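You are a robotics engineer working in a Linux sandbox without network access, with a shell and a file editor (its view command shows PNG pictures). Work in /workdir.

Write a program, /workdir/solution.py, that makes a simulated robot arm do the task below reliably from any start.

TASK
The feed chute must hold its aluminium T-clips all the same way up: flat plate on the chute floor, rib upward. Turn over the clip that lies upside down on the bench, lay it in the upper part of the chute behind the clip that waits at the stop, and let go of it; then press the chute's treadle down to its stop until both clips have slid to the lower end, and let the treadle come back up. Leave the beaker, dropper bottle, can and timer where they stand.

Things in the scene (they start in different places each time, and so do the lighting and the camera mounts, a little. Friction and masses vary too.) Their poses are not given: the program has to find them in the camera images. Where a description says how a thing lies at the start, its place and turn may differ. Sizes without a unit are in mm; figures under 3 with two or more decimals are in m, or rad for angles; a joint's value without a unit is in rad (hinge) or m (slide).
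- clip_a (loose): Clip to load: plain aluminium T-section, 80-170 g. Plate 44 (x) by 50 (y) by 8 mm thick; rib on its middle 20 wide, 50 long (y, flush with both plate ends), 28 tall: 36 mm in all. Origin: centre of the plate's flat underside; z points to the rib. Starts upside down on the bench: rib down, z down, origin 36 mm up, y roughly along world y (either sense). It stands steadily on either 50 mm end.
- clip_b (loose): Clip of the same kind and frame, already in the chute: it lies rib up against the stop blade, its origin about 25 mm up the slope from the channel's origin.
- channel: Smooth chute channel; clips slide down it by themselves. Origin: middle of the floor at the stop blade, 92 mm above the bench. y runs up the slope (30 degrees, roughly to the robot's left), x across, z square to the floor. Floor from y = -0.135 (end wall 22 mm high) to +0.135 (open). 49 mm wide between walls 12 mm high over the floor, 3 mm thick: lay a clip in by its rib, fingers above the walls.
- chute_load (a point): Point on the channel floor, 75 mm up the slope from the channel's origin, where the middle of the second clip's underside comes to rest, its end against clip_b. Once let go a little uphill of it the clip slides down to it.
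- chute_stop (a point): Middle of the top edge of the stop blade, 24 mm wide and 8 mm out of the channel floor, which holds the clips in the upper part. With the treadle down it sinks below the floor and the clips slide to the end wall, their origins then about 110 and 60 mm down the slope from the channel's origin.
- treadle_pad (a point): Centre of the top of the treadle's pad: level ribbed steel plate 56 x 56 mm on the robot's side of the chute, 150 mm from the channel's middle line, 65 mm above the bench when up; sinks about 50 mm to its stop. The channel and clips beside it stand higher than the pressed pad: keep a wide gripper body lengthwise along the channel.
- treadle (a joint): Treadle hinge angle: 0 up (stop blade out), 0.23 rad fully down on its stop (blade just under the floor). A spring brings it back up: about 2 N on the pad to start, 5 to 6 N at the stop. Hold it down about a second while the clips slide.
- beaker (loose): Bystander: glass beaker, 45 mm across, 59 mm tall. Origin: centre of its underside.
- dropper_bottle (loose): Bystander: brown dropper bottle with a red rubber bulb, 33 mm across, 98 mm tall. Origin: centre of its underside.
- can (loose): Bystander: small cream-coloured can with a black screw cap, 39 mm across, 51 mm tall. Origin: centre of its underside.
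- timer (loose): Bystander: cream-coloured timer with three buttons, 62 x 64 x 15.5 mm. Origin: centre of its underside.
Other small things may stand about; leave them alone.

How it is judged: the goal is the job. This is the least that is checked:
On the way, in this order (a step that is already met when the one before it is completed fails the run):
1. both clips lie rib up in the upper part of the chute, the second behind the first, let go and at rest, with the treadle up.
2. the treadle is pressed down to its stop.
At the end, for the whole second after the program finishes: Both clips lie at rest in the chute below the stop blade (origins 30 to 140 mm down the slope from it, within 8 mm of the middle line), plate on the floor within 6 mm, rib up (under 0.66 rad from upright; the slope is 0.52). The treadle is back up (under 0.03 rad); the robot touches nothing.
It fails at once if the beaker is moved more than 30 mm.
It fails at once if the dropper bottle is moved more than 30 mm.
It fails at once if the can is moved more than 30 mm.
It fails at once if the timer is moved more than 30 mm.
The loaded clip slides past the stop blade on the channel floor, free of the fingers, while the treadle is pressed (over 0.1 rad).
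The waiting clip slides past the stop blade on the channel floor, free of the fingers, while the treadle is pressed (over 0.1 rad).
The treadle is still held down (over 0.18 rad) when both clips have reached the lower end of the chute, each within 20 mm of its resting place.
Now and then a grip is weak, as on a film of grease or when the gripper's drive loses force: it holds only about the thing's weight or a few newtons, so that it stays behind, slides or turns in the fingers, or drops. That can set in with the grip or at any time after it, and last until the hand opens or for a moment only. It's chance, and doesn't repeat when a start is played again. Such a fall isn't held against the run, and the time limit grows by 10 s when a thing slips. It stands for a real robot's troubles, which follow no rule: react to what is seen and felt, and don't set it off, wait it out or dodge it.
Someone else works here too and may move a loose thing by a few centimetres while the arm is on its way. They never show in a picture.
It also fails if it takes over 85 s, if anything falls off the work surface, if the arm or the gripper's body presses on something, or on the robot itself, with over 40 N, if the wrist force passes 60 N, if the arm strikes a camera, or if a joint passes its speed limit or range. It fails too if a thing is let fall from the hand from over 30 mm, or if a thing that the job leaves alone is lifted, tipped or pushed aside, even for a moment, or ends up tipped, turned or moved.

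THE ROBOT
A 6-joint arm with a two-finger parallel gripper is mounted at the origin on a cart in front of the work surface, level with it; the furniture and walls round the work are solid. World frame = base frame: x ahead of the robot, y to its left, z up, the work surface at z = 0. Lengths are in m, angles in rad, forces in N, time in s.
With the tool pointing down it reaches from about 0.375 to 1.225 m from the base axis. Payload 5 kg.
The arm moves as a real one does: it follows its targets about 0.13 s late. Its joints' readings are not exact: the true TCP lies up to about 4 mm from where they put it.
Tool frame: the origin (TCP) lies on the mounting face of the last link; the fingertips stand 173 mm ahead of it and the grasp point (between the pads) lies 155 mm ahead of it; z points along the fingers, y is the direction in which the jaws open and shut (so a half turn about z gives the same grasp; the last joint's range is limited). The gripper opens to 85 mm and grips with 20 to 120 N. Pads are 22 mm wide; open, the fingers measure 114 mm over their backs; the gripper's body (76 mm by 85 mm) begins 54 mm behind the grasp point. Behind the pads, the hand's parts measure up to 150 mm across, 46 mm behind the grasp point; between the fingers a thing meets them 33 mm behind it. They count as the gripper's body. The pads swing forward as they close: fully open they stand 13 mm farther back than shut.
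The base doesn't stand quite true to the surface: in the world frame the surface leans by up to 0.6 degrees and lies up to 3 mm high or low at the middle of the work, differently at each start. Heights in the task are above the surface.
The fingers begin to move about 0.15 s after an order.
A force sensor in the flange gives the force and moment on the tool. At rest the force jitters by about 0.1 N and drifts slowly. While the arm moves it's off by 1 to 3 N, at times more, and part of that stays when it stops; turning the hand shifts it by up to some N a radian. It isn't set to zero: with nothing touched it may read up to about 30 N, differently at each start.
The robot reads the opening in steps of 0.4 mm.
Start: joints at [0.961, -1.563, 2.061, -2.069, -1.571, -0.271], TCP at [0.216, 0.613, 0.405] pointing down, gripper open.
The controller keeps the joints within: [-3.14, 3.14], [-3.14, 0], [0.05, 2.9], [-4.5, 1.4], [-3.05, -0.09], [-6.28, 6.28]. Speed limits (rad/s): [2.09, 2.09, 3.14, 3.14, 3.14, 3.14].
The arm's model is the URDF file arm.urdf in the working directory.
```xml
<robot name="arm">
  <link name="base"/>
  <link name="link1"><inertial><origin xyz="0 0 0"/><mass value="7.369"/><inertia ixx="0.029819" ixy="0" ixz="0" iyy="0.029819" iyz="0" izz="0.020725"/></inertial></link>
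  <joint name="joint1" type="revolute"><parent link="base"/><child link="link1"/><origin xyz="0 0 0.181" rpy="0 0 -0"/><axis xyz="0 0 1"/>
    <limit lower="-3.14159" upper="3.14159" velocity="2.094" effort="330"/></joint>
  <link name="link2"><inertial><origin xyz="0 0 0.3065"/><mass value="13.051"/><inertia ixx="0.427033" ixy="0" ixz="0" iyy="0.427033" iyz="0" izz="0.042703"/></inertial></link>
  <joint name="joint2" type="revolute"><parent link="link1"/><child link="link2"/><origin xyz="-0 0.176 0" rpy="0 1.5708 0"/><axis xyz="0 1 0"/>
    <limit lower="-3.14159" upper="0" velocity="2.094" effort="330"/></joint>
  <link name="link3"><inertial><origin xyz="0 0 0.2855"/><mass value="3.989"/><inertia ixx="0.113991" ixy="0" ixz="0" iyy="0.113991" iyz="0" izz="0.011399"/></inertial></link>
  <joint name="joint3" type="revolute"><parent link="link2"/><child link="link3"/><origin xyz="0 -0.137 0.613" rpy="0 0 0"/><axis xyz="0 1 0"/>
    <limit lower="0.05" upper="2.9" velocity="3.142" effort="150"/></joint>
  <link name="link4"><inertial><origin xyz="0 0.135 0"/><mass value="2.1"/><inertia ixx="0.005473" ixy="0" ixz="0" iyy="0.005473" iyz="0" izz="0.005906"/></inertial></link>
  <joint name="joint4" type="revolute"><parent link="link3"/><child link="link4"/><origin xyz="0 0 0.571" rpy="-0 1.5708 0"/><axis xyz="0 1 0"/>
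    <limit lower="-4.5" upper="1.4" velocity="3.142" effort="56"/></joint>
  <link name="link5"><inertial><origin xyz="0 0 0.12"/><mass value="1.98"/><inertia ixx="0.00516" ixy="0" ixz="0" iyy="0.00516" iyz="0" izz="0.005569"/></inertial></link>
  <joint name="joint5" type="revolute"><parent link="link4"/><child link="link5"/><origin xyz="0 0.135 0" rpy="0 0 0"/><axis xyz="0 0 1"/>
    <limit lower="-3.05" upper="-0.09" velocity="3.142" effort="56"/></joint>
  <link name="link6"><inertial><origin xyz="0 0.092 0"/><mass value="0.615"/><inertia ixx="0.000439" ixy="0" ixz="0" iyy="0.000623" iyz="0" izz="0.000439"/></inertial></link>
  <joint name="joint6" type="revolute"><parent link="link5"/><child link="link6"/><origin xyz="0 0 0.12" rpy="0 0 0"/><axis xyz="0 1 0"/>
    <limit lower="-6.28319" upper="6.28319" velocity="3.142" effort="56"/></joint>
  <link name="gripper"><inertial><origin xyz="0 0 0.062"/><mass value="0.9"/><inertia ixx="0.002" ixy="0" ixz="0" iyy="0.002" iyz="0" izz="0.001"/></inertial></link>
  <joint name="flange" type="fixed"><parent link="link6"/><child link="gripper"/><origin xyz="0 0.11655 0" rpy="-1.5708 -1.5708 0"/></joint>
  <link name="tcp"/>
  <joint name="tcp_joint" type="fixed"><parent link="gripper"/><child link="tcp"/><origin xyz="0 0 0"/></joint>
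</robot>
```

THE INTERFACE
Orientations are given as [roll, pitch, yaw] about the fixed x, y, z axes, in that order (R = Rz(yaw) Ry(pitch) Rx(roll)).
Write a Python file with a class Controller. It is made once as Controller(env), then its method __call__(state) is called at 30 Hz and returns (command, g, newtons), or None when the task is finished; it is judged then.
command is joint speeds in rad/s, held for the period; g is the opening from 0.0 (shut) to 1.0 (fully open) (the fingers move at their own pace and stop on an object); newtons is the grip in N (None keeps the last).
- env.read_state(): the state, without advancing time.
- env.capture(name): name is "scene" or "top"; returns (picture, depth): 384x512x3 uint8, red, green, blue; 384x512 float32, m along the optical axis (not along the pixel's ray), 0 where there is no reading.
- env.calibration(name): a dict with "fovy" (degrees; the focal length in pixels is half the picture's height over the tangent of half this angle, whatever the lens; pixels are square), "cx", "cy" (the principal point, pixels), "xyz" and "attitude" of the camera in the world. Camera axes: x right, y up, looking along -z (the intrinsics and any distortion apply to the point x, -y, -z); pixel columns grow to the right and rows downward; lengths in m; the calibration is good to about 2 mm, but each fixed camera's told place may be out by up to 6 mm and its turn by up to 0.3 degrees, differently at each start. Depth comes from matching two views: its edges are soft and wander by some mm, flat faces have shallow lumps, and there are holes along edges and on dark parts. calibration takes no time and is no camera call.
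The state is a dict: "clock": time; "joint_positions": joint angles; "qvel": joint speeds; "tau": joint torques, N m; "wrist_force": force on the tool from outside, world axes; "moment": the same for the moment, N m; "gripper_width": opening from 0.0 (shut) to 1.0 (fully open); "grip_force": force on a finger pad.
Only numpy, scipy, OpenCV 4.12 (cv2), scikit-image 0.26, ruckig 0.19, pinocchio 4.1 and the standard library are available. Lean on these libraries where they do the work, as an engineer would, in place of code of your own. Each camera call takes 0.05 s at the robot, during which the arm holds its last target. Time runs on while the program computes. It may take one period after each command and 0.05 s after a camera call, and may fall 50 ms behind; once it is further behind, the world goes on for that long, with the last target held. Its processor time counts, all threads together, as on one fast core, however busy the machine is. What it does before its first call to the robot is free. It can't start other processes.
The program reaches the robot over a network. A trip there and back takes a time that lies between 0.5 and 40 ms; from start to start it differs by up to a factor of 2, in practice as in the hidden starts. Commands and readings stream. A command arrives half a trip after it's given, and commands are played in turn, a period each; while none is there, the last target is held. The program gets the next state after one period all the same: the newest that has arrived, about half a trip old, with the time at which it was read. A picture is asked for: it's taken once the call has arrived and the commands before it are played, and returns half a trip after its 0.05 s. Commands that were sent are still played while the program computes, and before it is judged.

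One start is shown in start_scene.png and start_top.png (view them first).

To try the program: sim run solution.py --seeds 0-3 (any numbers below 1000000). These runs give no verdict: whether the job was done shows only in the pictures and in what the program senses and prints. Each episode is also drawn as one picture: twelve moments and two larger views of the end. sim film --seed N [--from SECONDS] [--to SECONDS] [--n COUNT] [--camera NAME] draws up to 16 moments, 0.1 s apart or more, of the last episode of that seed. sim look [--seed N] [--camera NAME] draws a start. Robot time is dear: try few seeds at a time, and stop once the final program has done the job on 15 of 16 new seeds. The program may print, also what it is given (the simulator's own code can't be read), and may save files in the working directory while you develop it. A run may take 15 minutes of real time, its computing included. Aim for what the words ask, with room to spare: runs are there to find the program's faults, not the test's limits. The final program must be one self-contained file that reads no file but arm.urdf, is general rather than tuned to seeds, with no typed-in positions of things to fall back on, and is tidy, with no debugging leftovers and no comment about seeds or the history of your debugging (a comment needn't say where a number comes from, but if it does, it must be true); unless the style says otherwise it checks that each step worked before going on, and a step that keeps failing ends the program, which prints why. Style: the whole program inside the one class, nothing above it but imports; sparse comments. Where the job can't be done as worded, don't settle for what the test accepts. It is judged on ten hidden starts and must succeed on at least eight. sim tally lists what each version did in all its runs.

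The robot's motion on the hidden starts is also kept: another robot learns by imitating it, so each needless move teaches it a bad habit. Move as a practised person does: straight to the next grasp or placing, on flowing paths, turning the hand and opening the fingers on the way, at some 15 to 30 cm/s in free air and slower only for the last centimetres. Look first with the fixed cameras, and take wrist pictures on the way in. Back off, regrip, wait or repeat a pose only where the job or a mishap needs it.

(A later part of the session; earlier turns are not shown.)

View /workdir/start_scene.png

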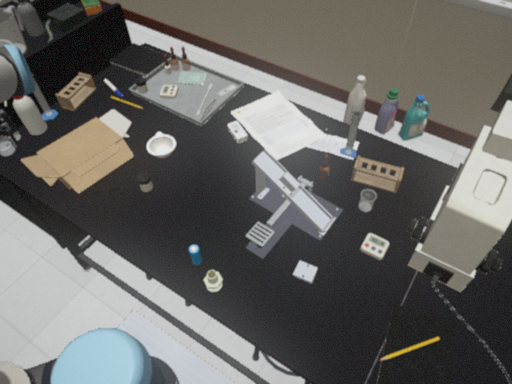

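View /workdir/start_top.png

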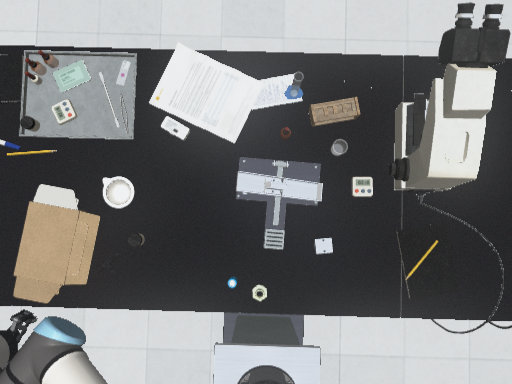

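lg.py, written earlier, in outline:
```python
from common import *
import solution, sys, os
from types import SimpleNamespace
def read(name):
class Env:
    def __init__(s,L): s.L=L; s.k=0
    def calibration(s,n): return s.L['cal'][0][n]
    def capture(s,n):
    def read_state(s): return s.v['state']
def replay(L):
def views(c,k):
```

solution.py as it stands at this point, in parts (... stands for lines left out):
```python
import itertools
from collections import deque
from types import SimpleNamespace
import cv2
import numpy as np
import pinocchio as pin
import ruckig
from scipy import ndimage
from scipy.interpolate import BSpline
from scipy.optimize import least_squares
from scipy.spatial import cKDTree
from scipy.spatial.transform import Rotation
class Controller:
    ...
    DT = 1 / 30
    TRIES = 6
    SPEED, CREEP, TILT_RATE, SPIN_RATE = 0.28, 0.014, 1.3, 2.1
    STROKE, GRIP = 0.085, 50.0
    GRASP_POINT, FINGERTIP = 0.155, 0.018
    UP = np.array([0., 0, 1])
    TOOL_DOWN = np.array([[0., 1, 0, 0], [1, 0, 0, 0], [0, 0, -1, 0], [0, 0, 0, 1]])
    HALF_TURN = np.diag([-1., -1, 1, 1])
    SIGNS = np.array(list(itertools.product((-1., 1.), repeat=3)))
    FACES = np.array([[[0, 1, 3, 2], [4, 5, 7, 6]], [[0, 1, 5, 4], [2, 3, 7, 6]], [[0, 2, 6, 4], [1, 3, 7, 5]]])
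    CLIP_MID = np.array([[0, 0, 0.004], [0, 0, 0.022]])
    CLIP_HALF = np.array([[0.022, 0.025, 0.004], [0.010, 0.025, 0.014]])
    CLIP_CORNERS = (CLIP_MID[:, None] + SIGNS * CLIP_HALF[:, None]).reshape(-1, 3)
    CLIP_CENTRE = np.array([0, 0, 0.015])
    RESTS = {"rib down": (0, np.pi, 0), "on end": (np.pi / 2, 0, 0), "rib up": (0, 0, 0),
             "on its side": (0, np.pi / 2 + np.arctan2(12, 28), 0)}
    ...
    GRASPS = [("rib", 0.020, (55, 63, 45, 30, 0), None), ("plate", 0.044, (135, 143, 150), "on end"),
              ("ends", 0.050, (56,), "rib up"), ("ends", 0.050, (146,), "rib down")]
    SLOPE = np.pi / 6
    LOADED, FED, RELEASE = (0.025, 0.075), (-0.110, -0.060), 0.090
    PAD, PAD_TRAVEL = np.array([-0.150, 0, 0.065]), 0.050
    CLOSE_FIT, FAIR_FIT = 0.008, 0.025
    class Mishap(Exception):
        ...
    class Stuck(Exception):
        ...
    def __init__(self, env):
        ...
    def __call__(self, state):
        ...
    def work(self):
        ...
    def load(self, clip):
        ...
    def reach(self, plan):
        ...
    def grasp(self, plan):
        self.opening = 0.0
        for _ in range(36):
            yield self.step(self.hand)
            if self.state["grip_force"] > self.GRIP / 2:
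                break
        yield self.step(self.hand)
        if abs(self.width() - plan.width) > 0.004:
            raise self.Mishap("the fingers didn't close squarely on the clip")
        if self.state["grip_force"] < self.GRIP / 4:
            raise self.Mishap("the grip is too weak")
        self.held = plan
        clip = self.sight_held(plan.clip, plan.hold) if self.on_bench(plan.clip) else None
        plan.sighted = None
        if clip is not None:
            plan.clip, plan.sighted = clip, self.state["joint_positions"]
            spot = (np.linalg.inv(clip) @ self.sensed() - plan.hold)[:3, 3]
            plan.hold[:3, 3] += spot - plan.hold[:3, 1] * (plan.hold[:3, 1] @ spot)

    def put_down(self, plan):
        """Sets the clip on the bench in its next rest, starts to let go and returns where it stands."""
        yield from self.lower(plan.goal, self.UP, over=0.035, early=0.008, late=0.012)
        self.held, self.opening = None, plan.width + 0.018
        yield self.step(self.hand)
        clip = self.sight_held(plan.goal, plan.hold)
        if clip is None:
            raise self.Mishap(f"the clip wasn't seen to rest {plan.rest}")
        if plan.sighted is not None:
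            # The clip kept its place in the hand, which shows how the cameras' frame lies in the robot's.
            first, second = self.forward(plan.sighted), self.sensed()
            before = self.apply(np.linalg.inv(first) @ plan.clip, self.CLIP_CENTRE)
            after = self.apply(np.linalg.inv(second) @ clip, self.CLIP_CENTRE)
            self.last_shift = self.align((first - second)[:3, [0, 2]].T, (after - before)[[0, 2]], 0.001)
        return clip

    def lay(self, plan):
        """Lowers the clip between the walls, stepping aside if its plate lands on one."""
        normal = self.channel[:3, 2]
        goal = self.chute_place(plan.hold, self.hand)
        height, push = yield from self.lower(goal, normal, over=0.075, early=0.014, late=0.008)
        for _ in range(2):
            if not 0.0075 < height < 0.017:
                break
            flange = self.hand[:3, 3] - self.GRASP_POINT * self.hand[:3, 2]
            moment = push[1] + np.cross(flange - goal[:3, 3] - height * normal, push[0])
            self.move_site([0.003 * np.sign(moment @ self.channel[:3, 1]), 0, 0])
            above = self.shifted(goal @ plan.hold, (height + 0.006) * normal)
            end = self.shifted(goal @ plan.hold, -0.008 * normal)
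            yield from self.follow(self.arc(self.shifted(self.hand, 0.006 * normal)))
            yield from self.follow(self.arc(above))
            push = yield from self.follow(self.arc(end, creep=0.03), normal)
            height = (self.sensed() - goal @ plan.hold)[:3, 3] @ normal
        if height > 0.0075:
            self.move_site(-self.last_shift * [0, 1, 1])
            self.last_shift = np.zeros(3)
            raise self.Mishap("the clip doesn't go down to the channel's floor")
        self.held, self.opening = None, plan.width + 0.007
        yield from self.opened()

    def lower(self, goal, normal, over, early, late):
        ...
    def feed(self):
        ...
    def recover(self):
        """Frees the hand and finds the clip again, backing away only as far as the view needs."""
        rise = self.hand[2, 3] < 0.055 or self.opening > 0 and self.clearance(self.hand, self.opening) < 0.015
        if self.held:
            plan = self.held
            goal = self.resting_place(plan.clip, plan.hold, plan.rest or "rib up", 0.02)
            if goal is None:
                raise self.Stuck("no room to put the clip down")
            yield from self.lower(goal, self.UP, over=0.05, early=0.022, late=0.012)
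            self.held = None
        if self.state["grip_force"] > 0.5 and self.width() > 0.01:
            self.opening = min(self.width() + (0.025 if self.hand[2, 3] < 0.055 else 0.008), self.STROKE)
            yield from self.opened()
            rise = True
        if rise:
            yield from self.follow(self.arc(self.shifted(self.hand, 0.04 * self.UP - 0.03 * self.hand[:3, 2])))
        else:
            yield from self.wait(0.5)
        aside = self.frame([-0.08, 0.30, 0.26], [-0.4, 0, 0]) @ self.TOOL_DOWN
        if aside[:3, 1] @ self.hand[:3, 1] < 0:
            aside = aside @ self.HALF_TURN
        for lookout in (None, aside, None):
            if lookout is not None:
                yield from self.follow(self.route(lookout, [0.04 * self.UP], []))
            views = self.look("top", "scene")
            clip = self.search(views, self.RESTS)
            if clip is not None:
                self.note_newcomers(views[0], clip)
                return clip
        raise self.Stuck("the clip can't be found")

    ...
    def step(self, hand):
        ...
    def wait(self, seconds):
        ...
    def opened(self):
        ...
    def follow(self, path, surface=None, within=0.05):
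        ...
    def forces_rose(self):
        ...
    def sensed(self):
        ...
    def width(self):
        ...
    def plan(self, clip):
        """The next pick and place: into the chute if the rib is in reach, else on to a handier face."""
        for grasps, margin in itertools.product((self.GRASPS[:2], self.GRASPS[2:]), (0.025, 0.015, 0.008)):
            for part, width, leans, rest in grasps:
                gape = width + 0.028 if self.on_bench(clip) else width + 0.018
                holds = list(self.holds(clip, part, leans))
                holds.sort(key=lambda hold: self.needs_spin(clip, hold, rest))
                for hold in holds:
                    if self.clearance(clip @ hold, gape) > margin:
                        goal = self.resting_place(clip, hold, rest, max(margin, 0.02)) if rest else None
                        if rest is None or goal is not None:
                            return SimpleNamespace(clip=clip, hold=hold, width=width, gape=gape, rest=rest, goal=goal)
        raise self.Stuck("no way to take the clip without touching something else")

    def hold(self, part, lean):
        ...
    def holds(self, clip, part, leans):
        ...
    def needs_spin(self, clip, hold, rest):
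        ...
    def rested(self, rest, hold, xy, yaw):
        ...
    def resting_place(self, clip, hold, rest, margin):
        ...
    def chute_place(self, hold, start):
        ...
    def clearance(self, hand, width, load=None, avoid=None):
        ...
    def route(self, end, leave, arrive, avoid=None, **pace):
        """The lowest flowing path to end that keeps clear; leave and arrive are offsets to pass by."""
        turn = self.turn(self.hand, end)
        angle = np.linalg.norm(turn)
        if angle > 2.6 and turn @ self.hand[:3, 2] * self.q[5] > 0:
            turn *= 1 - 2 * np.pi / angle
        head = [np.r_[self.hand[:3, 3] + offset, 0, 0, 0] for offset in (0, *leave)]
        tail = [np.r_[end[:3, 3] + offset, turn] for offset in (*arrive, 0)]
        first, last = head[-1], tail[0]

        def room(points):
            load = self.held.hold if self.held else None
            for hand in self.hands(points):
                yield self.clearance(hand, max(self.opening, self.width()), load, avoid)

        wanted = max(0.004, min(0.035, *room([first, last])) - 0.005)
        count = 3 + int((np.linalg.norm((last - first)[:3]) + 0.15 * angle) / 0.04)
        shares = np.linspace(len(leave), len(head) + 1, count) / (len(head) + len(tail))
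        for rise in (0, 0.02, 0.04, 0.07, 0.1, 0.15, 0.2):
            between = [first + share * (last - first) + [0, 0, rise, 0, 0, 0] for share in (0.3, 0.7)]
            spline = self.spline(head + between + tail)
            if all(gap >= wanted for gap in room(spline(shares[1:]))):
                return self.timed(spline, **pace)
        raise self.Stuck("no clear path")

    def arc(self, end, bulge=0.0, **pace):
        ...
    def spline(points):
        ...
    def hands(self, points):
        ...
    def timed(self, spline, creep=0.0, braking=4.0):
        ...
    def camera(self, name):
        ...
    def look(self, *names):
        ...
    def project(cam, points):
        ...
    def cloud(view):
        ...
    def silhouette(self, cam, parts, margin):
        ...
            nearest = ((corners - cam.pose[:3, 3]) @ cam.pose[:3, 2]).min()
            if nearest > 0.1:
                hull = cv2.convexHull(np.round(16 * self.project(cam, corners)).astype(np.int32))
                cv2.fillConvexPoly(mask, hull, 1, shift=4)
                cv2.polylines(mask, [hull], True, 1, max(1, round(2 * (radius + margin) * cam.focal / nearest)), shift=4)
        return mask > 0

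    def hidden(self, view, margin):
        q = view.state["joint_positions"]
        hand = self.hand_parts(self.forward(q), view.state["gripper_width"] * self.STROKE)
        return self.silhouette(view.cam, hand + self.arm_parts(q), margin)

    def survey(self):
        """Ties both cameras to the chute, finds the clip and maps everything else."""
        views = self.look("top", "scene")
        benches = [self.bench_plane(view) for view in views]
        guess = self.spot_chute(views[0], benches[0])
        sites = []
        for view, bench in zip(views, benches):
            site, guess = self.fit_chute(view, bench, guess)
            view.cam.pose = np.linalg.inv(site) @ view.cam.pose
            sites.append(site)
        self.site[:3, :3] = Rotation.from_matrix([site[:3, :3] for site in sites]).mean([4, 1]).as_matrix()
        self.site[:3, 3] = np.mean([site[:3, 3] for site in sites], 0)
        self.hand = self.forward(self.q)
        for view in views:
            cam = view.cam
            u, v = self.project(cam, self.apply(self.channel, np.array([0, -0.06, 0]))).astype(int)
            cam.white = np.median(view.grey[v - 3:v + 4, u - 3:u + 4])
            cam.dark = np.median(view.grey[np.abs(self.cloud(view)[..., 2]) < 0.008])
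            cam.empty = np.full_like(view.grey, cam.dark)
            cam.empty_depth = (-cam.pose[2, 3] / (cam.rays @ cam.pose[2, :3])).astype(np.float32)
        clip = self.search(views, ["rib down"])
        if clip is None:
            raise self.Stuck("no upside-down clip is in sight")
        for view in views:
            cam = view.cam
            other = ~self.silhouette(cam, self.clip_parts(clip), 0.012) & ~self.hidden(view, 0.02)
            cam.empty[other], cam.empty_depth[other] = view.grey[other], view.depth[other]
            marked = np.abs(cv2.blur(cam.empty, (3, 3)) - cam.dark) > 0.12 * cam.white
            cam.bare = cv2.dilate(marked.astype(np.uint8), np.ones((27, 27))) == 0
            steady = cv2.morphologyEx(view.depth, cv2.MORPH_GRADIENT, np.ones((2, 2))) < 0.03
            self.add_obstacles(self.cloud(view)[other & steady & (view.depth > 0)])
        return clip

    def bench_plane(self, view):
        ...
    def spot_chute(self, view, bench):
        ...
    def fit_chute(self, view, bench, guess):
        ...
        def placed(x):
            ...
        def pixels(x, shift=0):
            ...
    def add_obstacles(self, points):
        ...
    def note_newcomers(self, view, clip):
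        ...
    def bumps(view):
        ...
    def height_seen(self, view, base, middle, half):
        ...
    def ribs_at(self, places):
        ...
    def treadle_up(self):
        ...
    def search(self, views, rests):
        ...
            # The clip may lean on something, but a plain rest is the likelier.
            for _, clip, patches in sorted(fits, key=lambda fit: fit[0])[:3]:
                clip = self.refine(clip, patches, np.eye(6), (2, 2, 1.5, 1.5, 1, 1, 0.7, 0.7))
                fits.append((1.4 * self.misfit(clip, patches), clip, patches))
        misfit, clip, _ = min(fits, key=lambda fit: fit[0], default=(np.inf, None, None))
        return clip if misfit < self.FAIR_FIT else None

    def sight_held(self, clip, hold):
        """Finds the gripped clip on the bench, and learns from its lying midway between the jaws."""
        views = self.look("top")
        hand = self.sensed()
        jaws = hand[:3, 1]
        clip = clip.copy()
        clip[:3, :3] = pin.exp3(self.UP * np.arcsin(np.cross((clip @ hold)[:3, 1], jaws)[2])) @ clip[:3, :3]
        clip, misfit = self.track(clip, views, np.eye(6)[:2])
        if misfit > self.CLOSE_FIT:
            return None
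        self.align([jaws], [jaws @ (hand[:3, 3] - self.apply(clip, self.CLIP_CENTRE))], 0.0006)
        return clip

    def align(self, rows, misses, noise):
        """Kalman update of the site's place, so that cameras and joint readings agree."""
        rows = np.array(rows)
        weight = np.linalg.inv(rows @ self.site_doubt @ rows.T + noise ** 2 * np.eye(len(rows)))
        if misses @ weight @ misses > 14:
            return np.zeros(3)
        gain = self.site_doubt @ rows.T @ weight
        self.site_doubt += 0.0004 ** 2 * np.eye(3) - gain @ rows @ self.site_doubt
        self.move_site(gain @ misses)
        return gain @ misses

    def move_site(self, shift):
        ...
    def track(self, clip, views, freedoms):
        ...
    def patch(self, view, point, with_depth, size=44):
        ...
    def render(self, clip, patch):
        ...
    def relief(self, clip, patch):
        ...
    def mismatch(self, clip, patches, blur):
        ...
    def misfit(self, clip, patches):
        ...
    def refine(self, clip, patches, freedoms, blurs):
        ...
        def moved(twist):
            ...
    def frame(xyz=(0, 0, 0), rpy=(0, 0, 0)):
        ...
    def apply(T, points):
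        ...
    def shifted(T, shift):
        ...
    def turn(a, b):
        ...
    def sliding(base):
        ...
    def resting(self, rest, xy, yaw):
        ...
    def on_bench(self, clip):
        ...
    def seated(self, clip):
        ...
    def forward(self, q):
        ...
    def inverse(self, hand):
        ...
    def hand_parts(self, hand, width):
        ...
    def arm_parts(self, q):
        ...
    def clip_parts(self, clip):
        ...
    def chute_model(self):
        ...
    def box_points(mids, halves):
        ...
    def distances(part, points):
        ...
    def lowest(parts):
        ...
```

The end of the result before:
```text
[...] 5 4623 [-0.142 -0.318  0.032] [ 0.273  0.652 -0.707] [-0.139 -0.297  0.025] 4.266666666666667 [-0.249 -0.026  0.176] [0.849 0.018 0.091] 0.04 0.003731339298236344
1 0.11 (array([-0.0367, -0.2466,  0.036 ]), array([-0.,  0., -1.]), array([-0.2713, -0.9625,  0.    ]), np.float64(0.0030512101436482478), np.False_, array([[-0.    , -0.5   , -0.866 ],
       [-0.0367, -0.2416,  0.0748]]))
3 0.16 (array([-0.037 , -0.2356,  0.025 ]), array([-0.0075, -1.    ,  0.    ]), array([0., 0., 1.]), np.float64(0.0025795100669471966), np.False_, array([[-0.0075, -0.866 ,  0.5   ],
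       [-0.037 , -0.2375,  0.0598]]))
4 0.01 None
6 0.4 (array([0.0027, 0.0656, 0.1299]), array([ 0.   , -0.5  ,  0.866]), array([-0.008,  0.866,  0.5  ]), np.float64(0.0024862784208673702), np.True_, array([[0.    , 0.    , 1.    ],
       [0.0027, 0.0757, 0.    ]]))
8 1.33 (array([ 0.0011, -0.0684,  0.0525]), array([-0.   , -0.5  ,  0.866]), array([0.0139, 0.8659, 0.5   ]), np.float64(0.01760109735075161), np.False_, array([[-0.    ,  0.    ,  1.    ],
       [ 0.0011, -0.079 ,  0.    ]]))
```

```bash
cd /workdir; python3 - <<'E'
s=open('solution.py').read()
s=s.replace('''            above = self.shifted(goal @ plan.hold, (height + 0.006) * normal)
            end = self.shifted(goal @ plan.hold, -0.008 * normal)
            yield from self.follow(self.arc(self.shifted(self.hand, 0.006 * normal)))
            yield from self.follow(self.arc(above))
            push = yield from self.follow(self.arc(end, creep=0.03), normal)
''','''            here, place = self.hand[:3, 3], (goal @ plan.hold)[:3, 3]
            points = [here, here + 0.004 * normal, place + (height + 0.004) * normal, place + height * normal,
                      place - 0.008 * normal]
            push = yield from self.follow(self.timed(self.spline(np.pad(points, [(0, 0), (0, 3)])), creep=0.03), normal)
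''').replace("wanted = max(0.004,","wanted = max(0.008,")
open('solution.py','w').write(s)
E
cat solution.py devtail.py > dev.py; sim run dev.py --seeds 2-5
```

```text
seed 2: ran (21.16 s, 0.43 s of it while the program computed)
  peaks (forces smoothed over 0.04 s; joint_speed as a share of its limit): {'wrist_N': 15.35, 'joint_speed': 0.57}; upsets: ['clip_a was moved 19 mm at 3.1 s']
  printed:
    data/r_1799219315861789095.pkl
      0.1 search (array([ -45.2, -256.7,   36. ]), array([  0.,  -0., -10.]), array([ 0.4, 10. ,  0. ]), '0.0039')
      0.1 plan 0.044 on end dir [ 0.3  7.1 -7.1] clear 0.040 [  0.  15. -11.]
      3.8 track 0.0097 [17.4 -6.4  0. ]
      3.8 search (array([ -27.6, -263.3,   36. ]), array([  0.,  -0., -10.]), array([ 0.5, 10. ,  0. ]), '0.0053')
      3.8 plan 0.044 on end dir [ 0.4  7.1 -7.1] clear 0.040 [  0.  15. -11.]
      5.5 track 0.0039 [-0.3  0.8  0. ]
      5.5 align [0.5] -> [ 0.5 -0.   0. ] [0.7 4.  4. ]
      8.0 lower 2.1 [-1.8  2.2 12.2]
      8.1 track 0.0028 [-0.5  6.7  0. ]
      8.1 align [0.9] -> [0.5 0.8 0. ] [0.6 3.9 4. ]
      8.1 align [ 6.3 -4.4] -> [-0.1 -3.   4.4] [0.7 0.8 0.8]
      8.1 plan 0.02 None dir [-0.   5.7 -8.2] clear 0.040 None
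      10.4 track 0.0019 [0.4 0.9 0. ]
      10.4 align [-0.3] -> [-0.2 -0.   0. ] [0.6 0.9 0.9]
      14.3 lower -1.1 [-1.5 -3.2  5.8]
    Done: both clips lie at the lower end and the treadle is up.
    [36.3 33.7  5.5 -4.3 -4.3 -0.2 37.5 33.1 55.1 57.8]
seed 3: ran (21.24 s, 0.25 s of it while the program computed)
  peaks (forces smoothed over 0.04 s; joint_speed as a share of its limit): {'wrist_N': 19.91, 'joint_speed': 0.6}; upsets: ['clip_a was moved 25 mm at 2.7 s']
  printed:
    data/r_1799219315525208327.pkl
      0.1 search (array([-175.9, -268.1,   36. ]), array([  0.,  -0., -10.]), array([1.8, 9.8, 0. ]), '0.0033')
      0.1 plan 0.044 on end dir [ 1.3  7.  -7.1] clear 0.040 [  0.  15. -11.]
      3.9 track 0.0248 [-11.3  19.7   0. ]
      3.9 search (array([-187.6, -246.7,   36. ]), array([  0.,  -0., -10.]), array([1.8, 9.8, 0. ]), '0.0037')
      3.9 plan 0.044 on end dir [ 1.3  7.  -7.1] clear 0.040 [ 25.  40. -11.]
      5.4 track 0.0036 [-0.4  0.5  0. ]
      5.4 align [0.6] -> [ 0.6 -0.1  0. ] [1. 4. 4.]
      8.3 lower -2.1 [-1.7  3.9 17.6]
      8.4 track 0.0027 [-1.3 -7.3  0. ]
      8.4 align [1.5] -> [1.1 3.  0. ] [0.7 3.2 4. ]
      8.4 align [-6.4 -0.9] -> [-0.1 -0.6 -4.4] [0.7 0.8 0.8]
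      8.4 plan 0.02 None dir [ 0.   5.7 -8.2] clear 0.040 None
      10.7 track 0.0037 [0.1 0.4 0. ]
      10.7 align [0.] -> [ 0.  0. -0.] [0.6 0.9 0.9]
      14.4 lower 1.3 [-0.2 -4.1  4.1]
    Done: both clips lie at the lower end and the treadle is up.
    [34.1 34.6  4.   0.7 -0.3  0.2 29.  32.5 53.8 51.9]
seed 4: ran (22.79 s, 0.47 s of it while the program computed)
  peaks (forces smoothed over 0.04 s; joint_speed as a share of its limit): {'wrist_N': 14.85, 'joint_speed': 0.77}
  printed:
    data/r_1799219316346637547.pkl
      0.1 search (array([ -18. , -230.3,   36. ]), array([  0.,   0., -10.]), array([-3.4,  9.4,  0. ]), '0.0044')
      0.1 plan 0.044 on end dir [ 2.4 -6.7 -7.1] clear 0.026 [-23.4  14.9 -11. ]
      3.9 track 0.0087 [-0.1 -0.4  0. ]
      3.9 search (array([ -18.1, -230.5,   36. ]), array([  0.,   0., -10.]), array([-3.4,  9.4,  0. ]), '0.0064')
      5.2 track 0.0106 [-8.  -4.8  0. ]
      8.2 lower 3.9 [-2.7  1.8 12.7]
      8.2 track 0.0140 [-9.4 -2.1  0. ]
    8.2 s: the clip wasn't seen to rest on end
      9.5 search (array([ -50.6, -216.1,   25. ]), array([-1.1, -9.9,  0. ]), array([ 0.,  0., 10.]), '0.0033')
      9.5 plan 0.02 None dir [ 0.7  5.7 -8.2] clear 0.040 None
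      11.2 track 0.0024 [-0.4 -0.5  0. ]
      12.4 track 0.0202 [-4.7  2.4  0. ]
      15.7 lower 5.8 [ 0.9 -2.7  3.5]
    Done: both clips lie at the lower end and the treadle is up.
    [32.8 33.4  5.3 -3.3 -6.2 -4.  36.6 32.  54.5 55.7]
seed 5: ran (21.34 s, 0.72 s of it while the program computed)
  peaks (forces smoothed over 0.04 s; joint_speed as a share of its limit): {'wrist_N': 14.7, 'joint_speed': 0.63}
  printed:
    data/r_1799219315927505238.pkl
      0.1 search (array([-139.5, -311.8,   36. ]), array([ -0.,   0., -10.]), array([-3.9, -9.2,  0. ]), '0.0037')
      0.1 plan 0.044 on end dir [ 2.7  6.5 -7.1] clear 0.040 [  0.  15. -11.]
      4.4 track 0.0046 [-1.1  0.1  0. ]
      5.6 track 0.0028 [-2.1  2.3  0. ]
      5.6 align [3.] -> [ 2.7 -1.2  0. ] [1.7 3.7 4. ]
      8.1 lower 2.9 [-0.5  2.1 10.2]
      8.2 track 0.0030 [-1.9  0.2  0. ]
      8.2 align [2.1] -> [1.9 3.6 0. ] [0.7 2.1 4. ]
      8.2 align [ 2.1 -3.6] -> [-0.4 -2.3  1.4] [0.7 0.8 0.8]
      8.2 plan 0.02 None dir [ 0.   5.7 -8.2] clear 0.040 None
      10.5 track 0.0043 [0.7 0.7 0. ]
      10.5 align [-0.6] -> [-0.3 -0.   0. ] [0.6 0.9 0.9]
      14.5 lower -0.8 [ 0.4 -4.3  6.6]
    Done: both clips lie at the lower end and the treadle is up.
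    [35.  32.8  2.4 -0.1 -3.8 -3.3 30.4 33.3 54.3 56.1]
seed 2 drawn, picture: /workdir/pics/film_14_2.png
seed 3 drawn, picture: /workdir/pics/film_14_3.png
seed 4 drawn, picture: /workdir/pics/film_14_4.png
seed 5 drawn, picture: /workdir/pics/film_14_5.png
4 run
```

```bash
cd /workdir; python3 lg.py data/r_1799219316346637547.pkl
```

View /workdir/pics/views.png

View /workdir/pics/plot.png

View /workdir/pics/film_14_4.png

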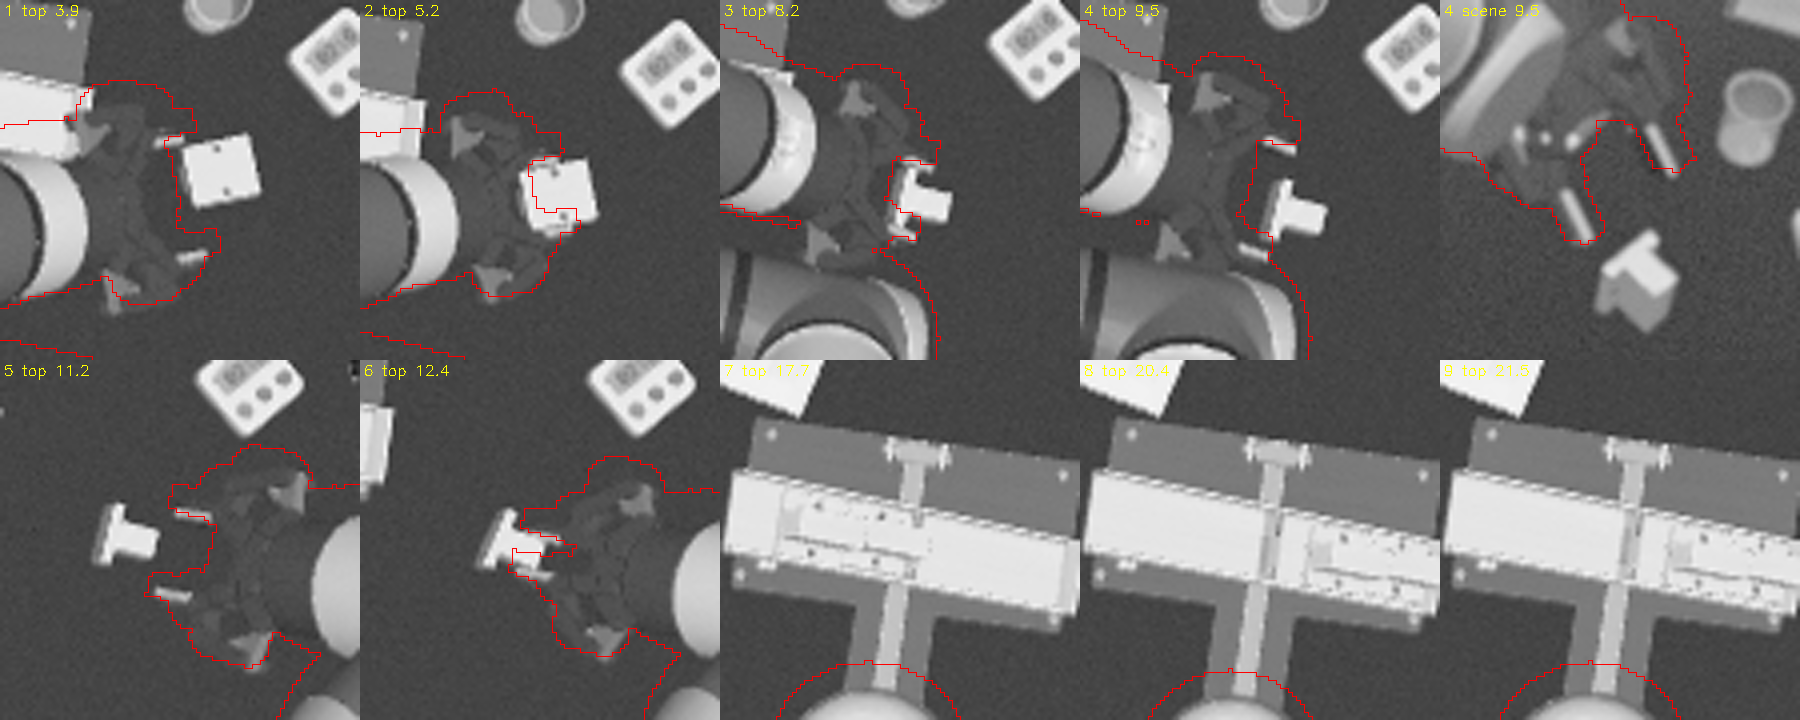

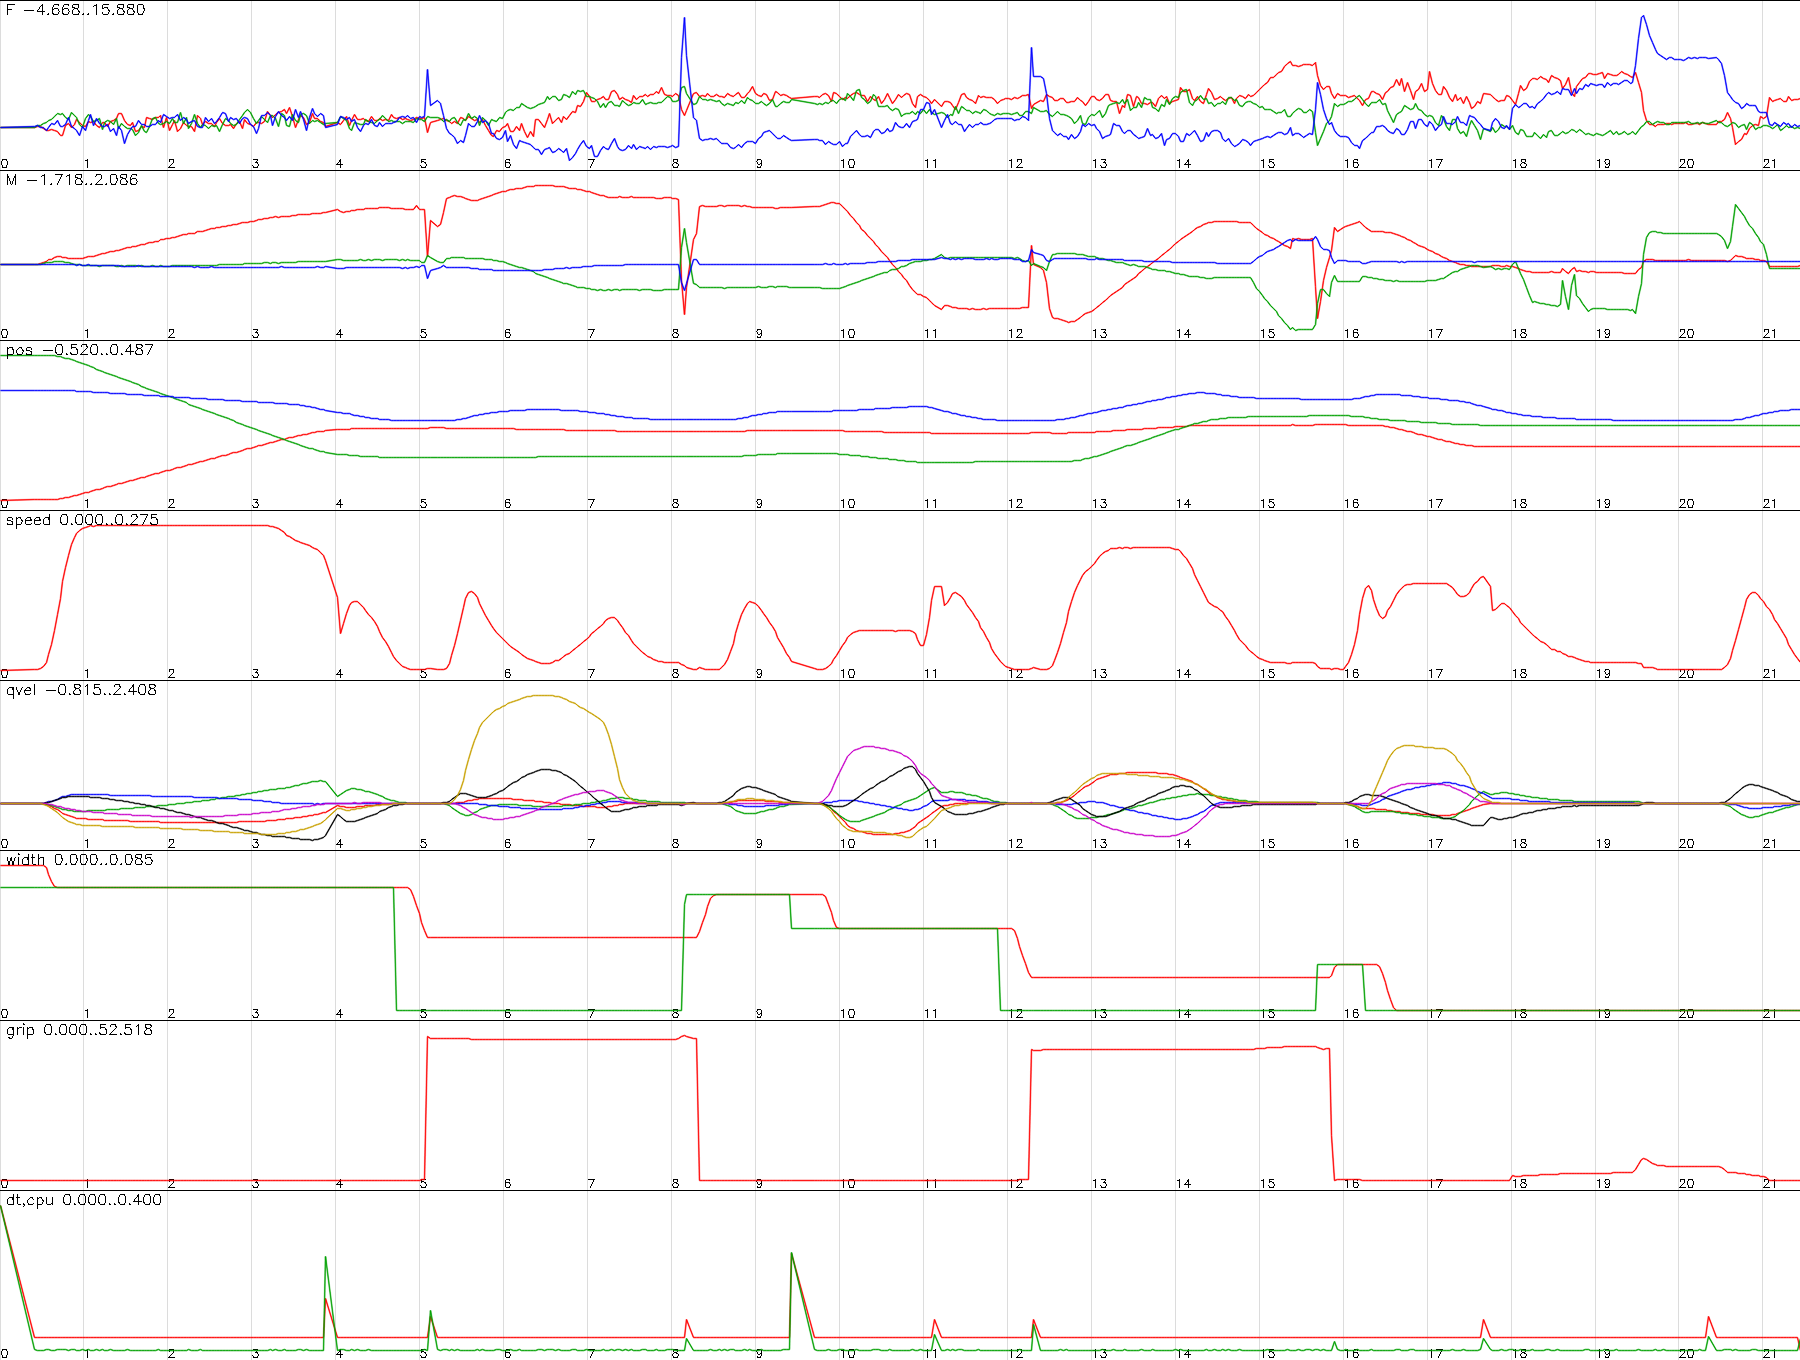

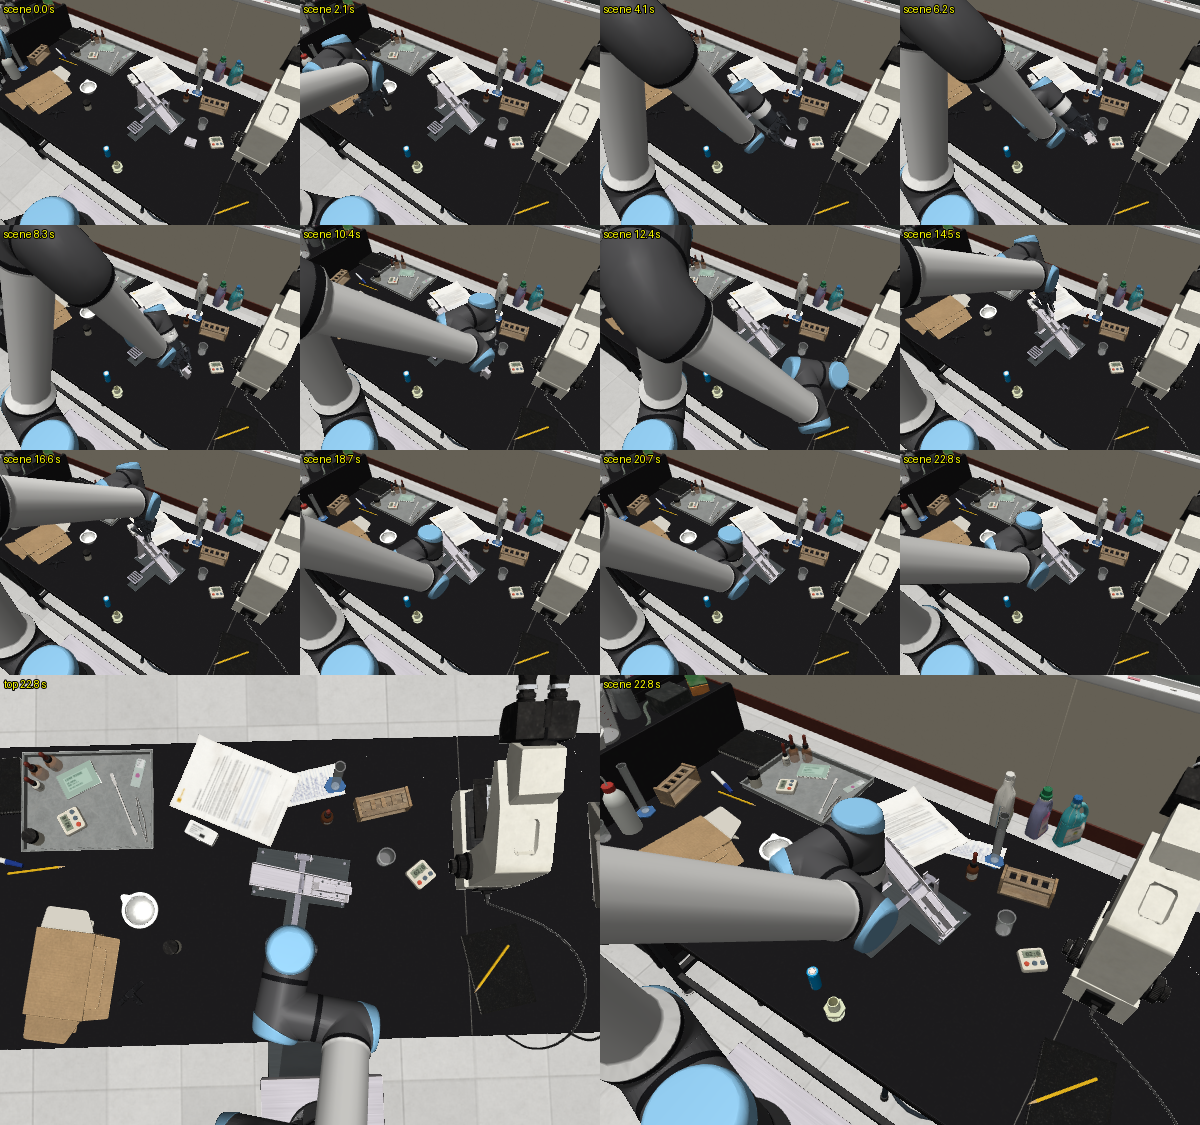

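```bash
cd /workdir; python3 - <<'E'
s=open('solution.py').read()
a=s.index("    def sight_held("); b=s.index("    def align(")
s=s[:a]+'''    def sight_held(self, clip, hold, views):
        """Finds the gripped clip on the bench, and learns from its lying midway between the jaws."""
        hand = self.sensed()
        jaws = hand[:3, 1]
        clip = clip.copy()
        clip[:3, :3] = pin.exp3(self.UP * np.arcsin(np.cross((clip @ hold)[:3, 1], jaws)[2])) @ clip[:3, :3]
        ahead = np.cross(self.UP, jaws) * np.sign(np.cross(self.UP, jaws) @ hand[:3, 2])
        ahead *= 1.3 * np.sqrt(ahead @ self.site_doubt @ ahead)
        for _ in range(2):
            clip, misfit = self.track(clip, views[:1], np.eye(6)[:2])
            miss = jaws @ (hand[:3, 3] - self.apply(clip, self.CLIP_CENTRE))
            for view in views:
                view.seen = ~(self.hidden(view, 0.001, -miss * jaws) | self.hidden(view, 0.001, ahead - miss * jaws))
        if misfit > self.CLOSE_FIT:
            return None
        self.align([jaws], [miss], 0.0006)
        return clip

'''+s[b:]
s=s.replace('''    def hidden(self, view, margin):
        q = view.state["joint_positions"]
        hand = self.hand_parts(self.forward(q), view''','''    def hidden(self, view, margin, shift=0):
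        q = view.state["joint_positions"]
        hand = self.hand_parts(self.shifted(self.forward(q), shift), view''')
s=s.replace("clip = self.sight_held(plan.clip, plan.hold) if","clip = self.sight_held(plan.clip, plan.hold, self.look(\"top\")) if")
s=s.replace('''        clip = self.sight_held(plan.goal, plan.hold)
        if clip is None:
''','''        views = self.look("top", "scene")
        clip = self.sight_held(plan.goal, plan.hold, views)
        if clip is not None:
            freedoms = np.vstack([np.eye(6)[:3], np.r_[0, 0, 0, self.hand[:3, 1]]])
            lean = np.linalg.norm(self.turn(clip, self.track(clip, views, freedoms)[0]))
        if clip is None or lean > 0.12:
''')
s=s.replace("gape = width + 0.028 if self.on_bench(clip) else width + 0.018","gape = min(width + (0.041 if self.on_bench(clip) else 0.018), self.STROKE)")
open('solution.py','w').write(s)
E
cat > t4.py <<'E'
from lg import *
np.set_printoptions(precision=1)
for name in sorted(glob.glob('data/r_*'))[-5:]:
    L=read(name); c,clip=replay(L); print(name)
    tr=c.track
    def track(a,b,f):
        r=tr(a,b,f); print('    %.4f'%r[1],r[0][:3,3]*1e3,end=''); return r
    c.track=track
    for k in range(2,len(L['views'])-3):
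        V=views(c,k); w=c.width(); h=c.sensed()
        if c.state['grip_force']<10 or h[2,3]>.06: continue
        c.hand=h; part='plate' if w>.03 else 'rib'
        best=[(abs(c.lowest(c.clip_parts(h@np.linalg.inv(H))))+min(abs((h@np.linalg.inv(H))[2,2]+1),abs((h@np.linalg.inv(H))[2,2])),H) for H in [c.hold(part,sg*np.radians(135 if w>.03 else 55))@t for sg in (1,-1) for t in (np.eye(4),c.HALF_TURN)]]
        H=min(best,key=lambda b:b[0])[1]; T=h@np.linalg.inv(H); T[2,3]-=c.lowest(c.clip_parts(T))
        c.site_doubt=np.eye(3)*(.004 if w>.03 or '6637547' in name else .001)**2
        r=c.sight_held(T,H,V); print(k,part,None if r is None else (h[:3,3]-c.sensed()[:3,3])*1e3)
E
python3 t4.py
```

```text
data/r_1799218683112929005.pkl
    0.0023 [ -38.1 -245.1   36. ]    0.0026 [ -38.  -245.1   36. ]2 plate [ 1.7 -0.5  0. ]
    0.1241 [ -35.7 -247.7   36. ]    0.1133 [ -34.4 -247.2   36. ]3 plate None
    0.0017 [ -36.9 -234.8   25. ]    0.0017 [ -36.9 -234.8   25. ]4 rib [-0.3 -0.  -0. ]
data/r_1799219315525208327.pkl
    0.3145 [-190.  -260.2   25. ]    0.2911 [-190.2 -260.5   25. ]2 plate None
    0.1241 [-164.9 -226.7   36.1]    0.1203 [-163.1 -226.4   36.1]3 plate None
    0.0036 [-163.8 -213.6   25. ]    0.0035 [-163.9 -213.6   25. ]4 rib [ 0.1 -0.   0. ]
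data/r_1799219315861789095.pkl
    0.0039 [ -27.9 -262.4   36. ]    0.0038 [ -28.1 -262.5   36. ]2 plate [ 0.7 -0.   0. ]
    0.1153 [ -18.5 -251.7   36. ]    0.0728 [ -35.5 -252.6   36. ]3 plate None
    0.0019 [ -27.7 -240.7   25. ]    0.0019 [ -27.7 -240.7   25. ]4 rib [-0.2  0.  -0. ]
data/r_1799219315927505238.pkl
    0.0028 [-142.8 -309.3   36. ]    0.0029 [-142.6 -309.4   36. ]2 plate [ 2.6 -1.1  0. ]
    0.0924 [-141.  -307.5   36. ]    0.0874 [-133.9 -307.7   36. ]3 plate None
    0.0043 [-140.8 -295.9   25. ]    0.0041 [-140.6 -295.9   25. ]4 rib [-0.5  0.  -0. ]
data/r_1799219316346637547.pkl
    0.0104 [ -26.1 -235.3   36. ]    0.0040 [ -27.  -235.6   36. ]2 plate [9.3 3.3 0. ]
    0.1167 [ -50.4 -227.4   36. ]    0.0935 [ -47.3 -228.6   36. ]3 plate None
    0.0202 [ -55.7 -214.3   25. ]    0.0151 [ -54.9 -214.    25. ]6 rib None
```

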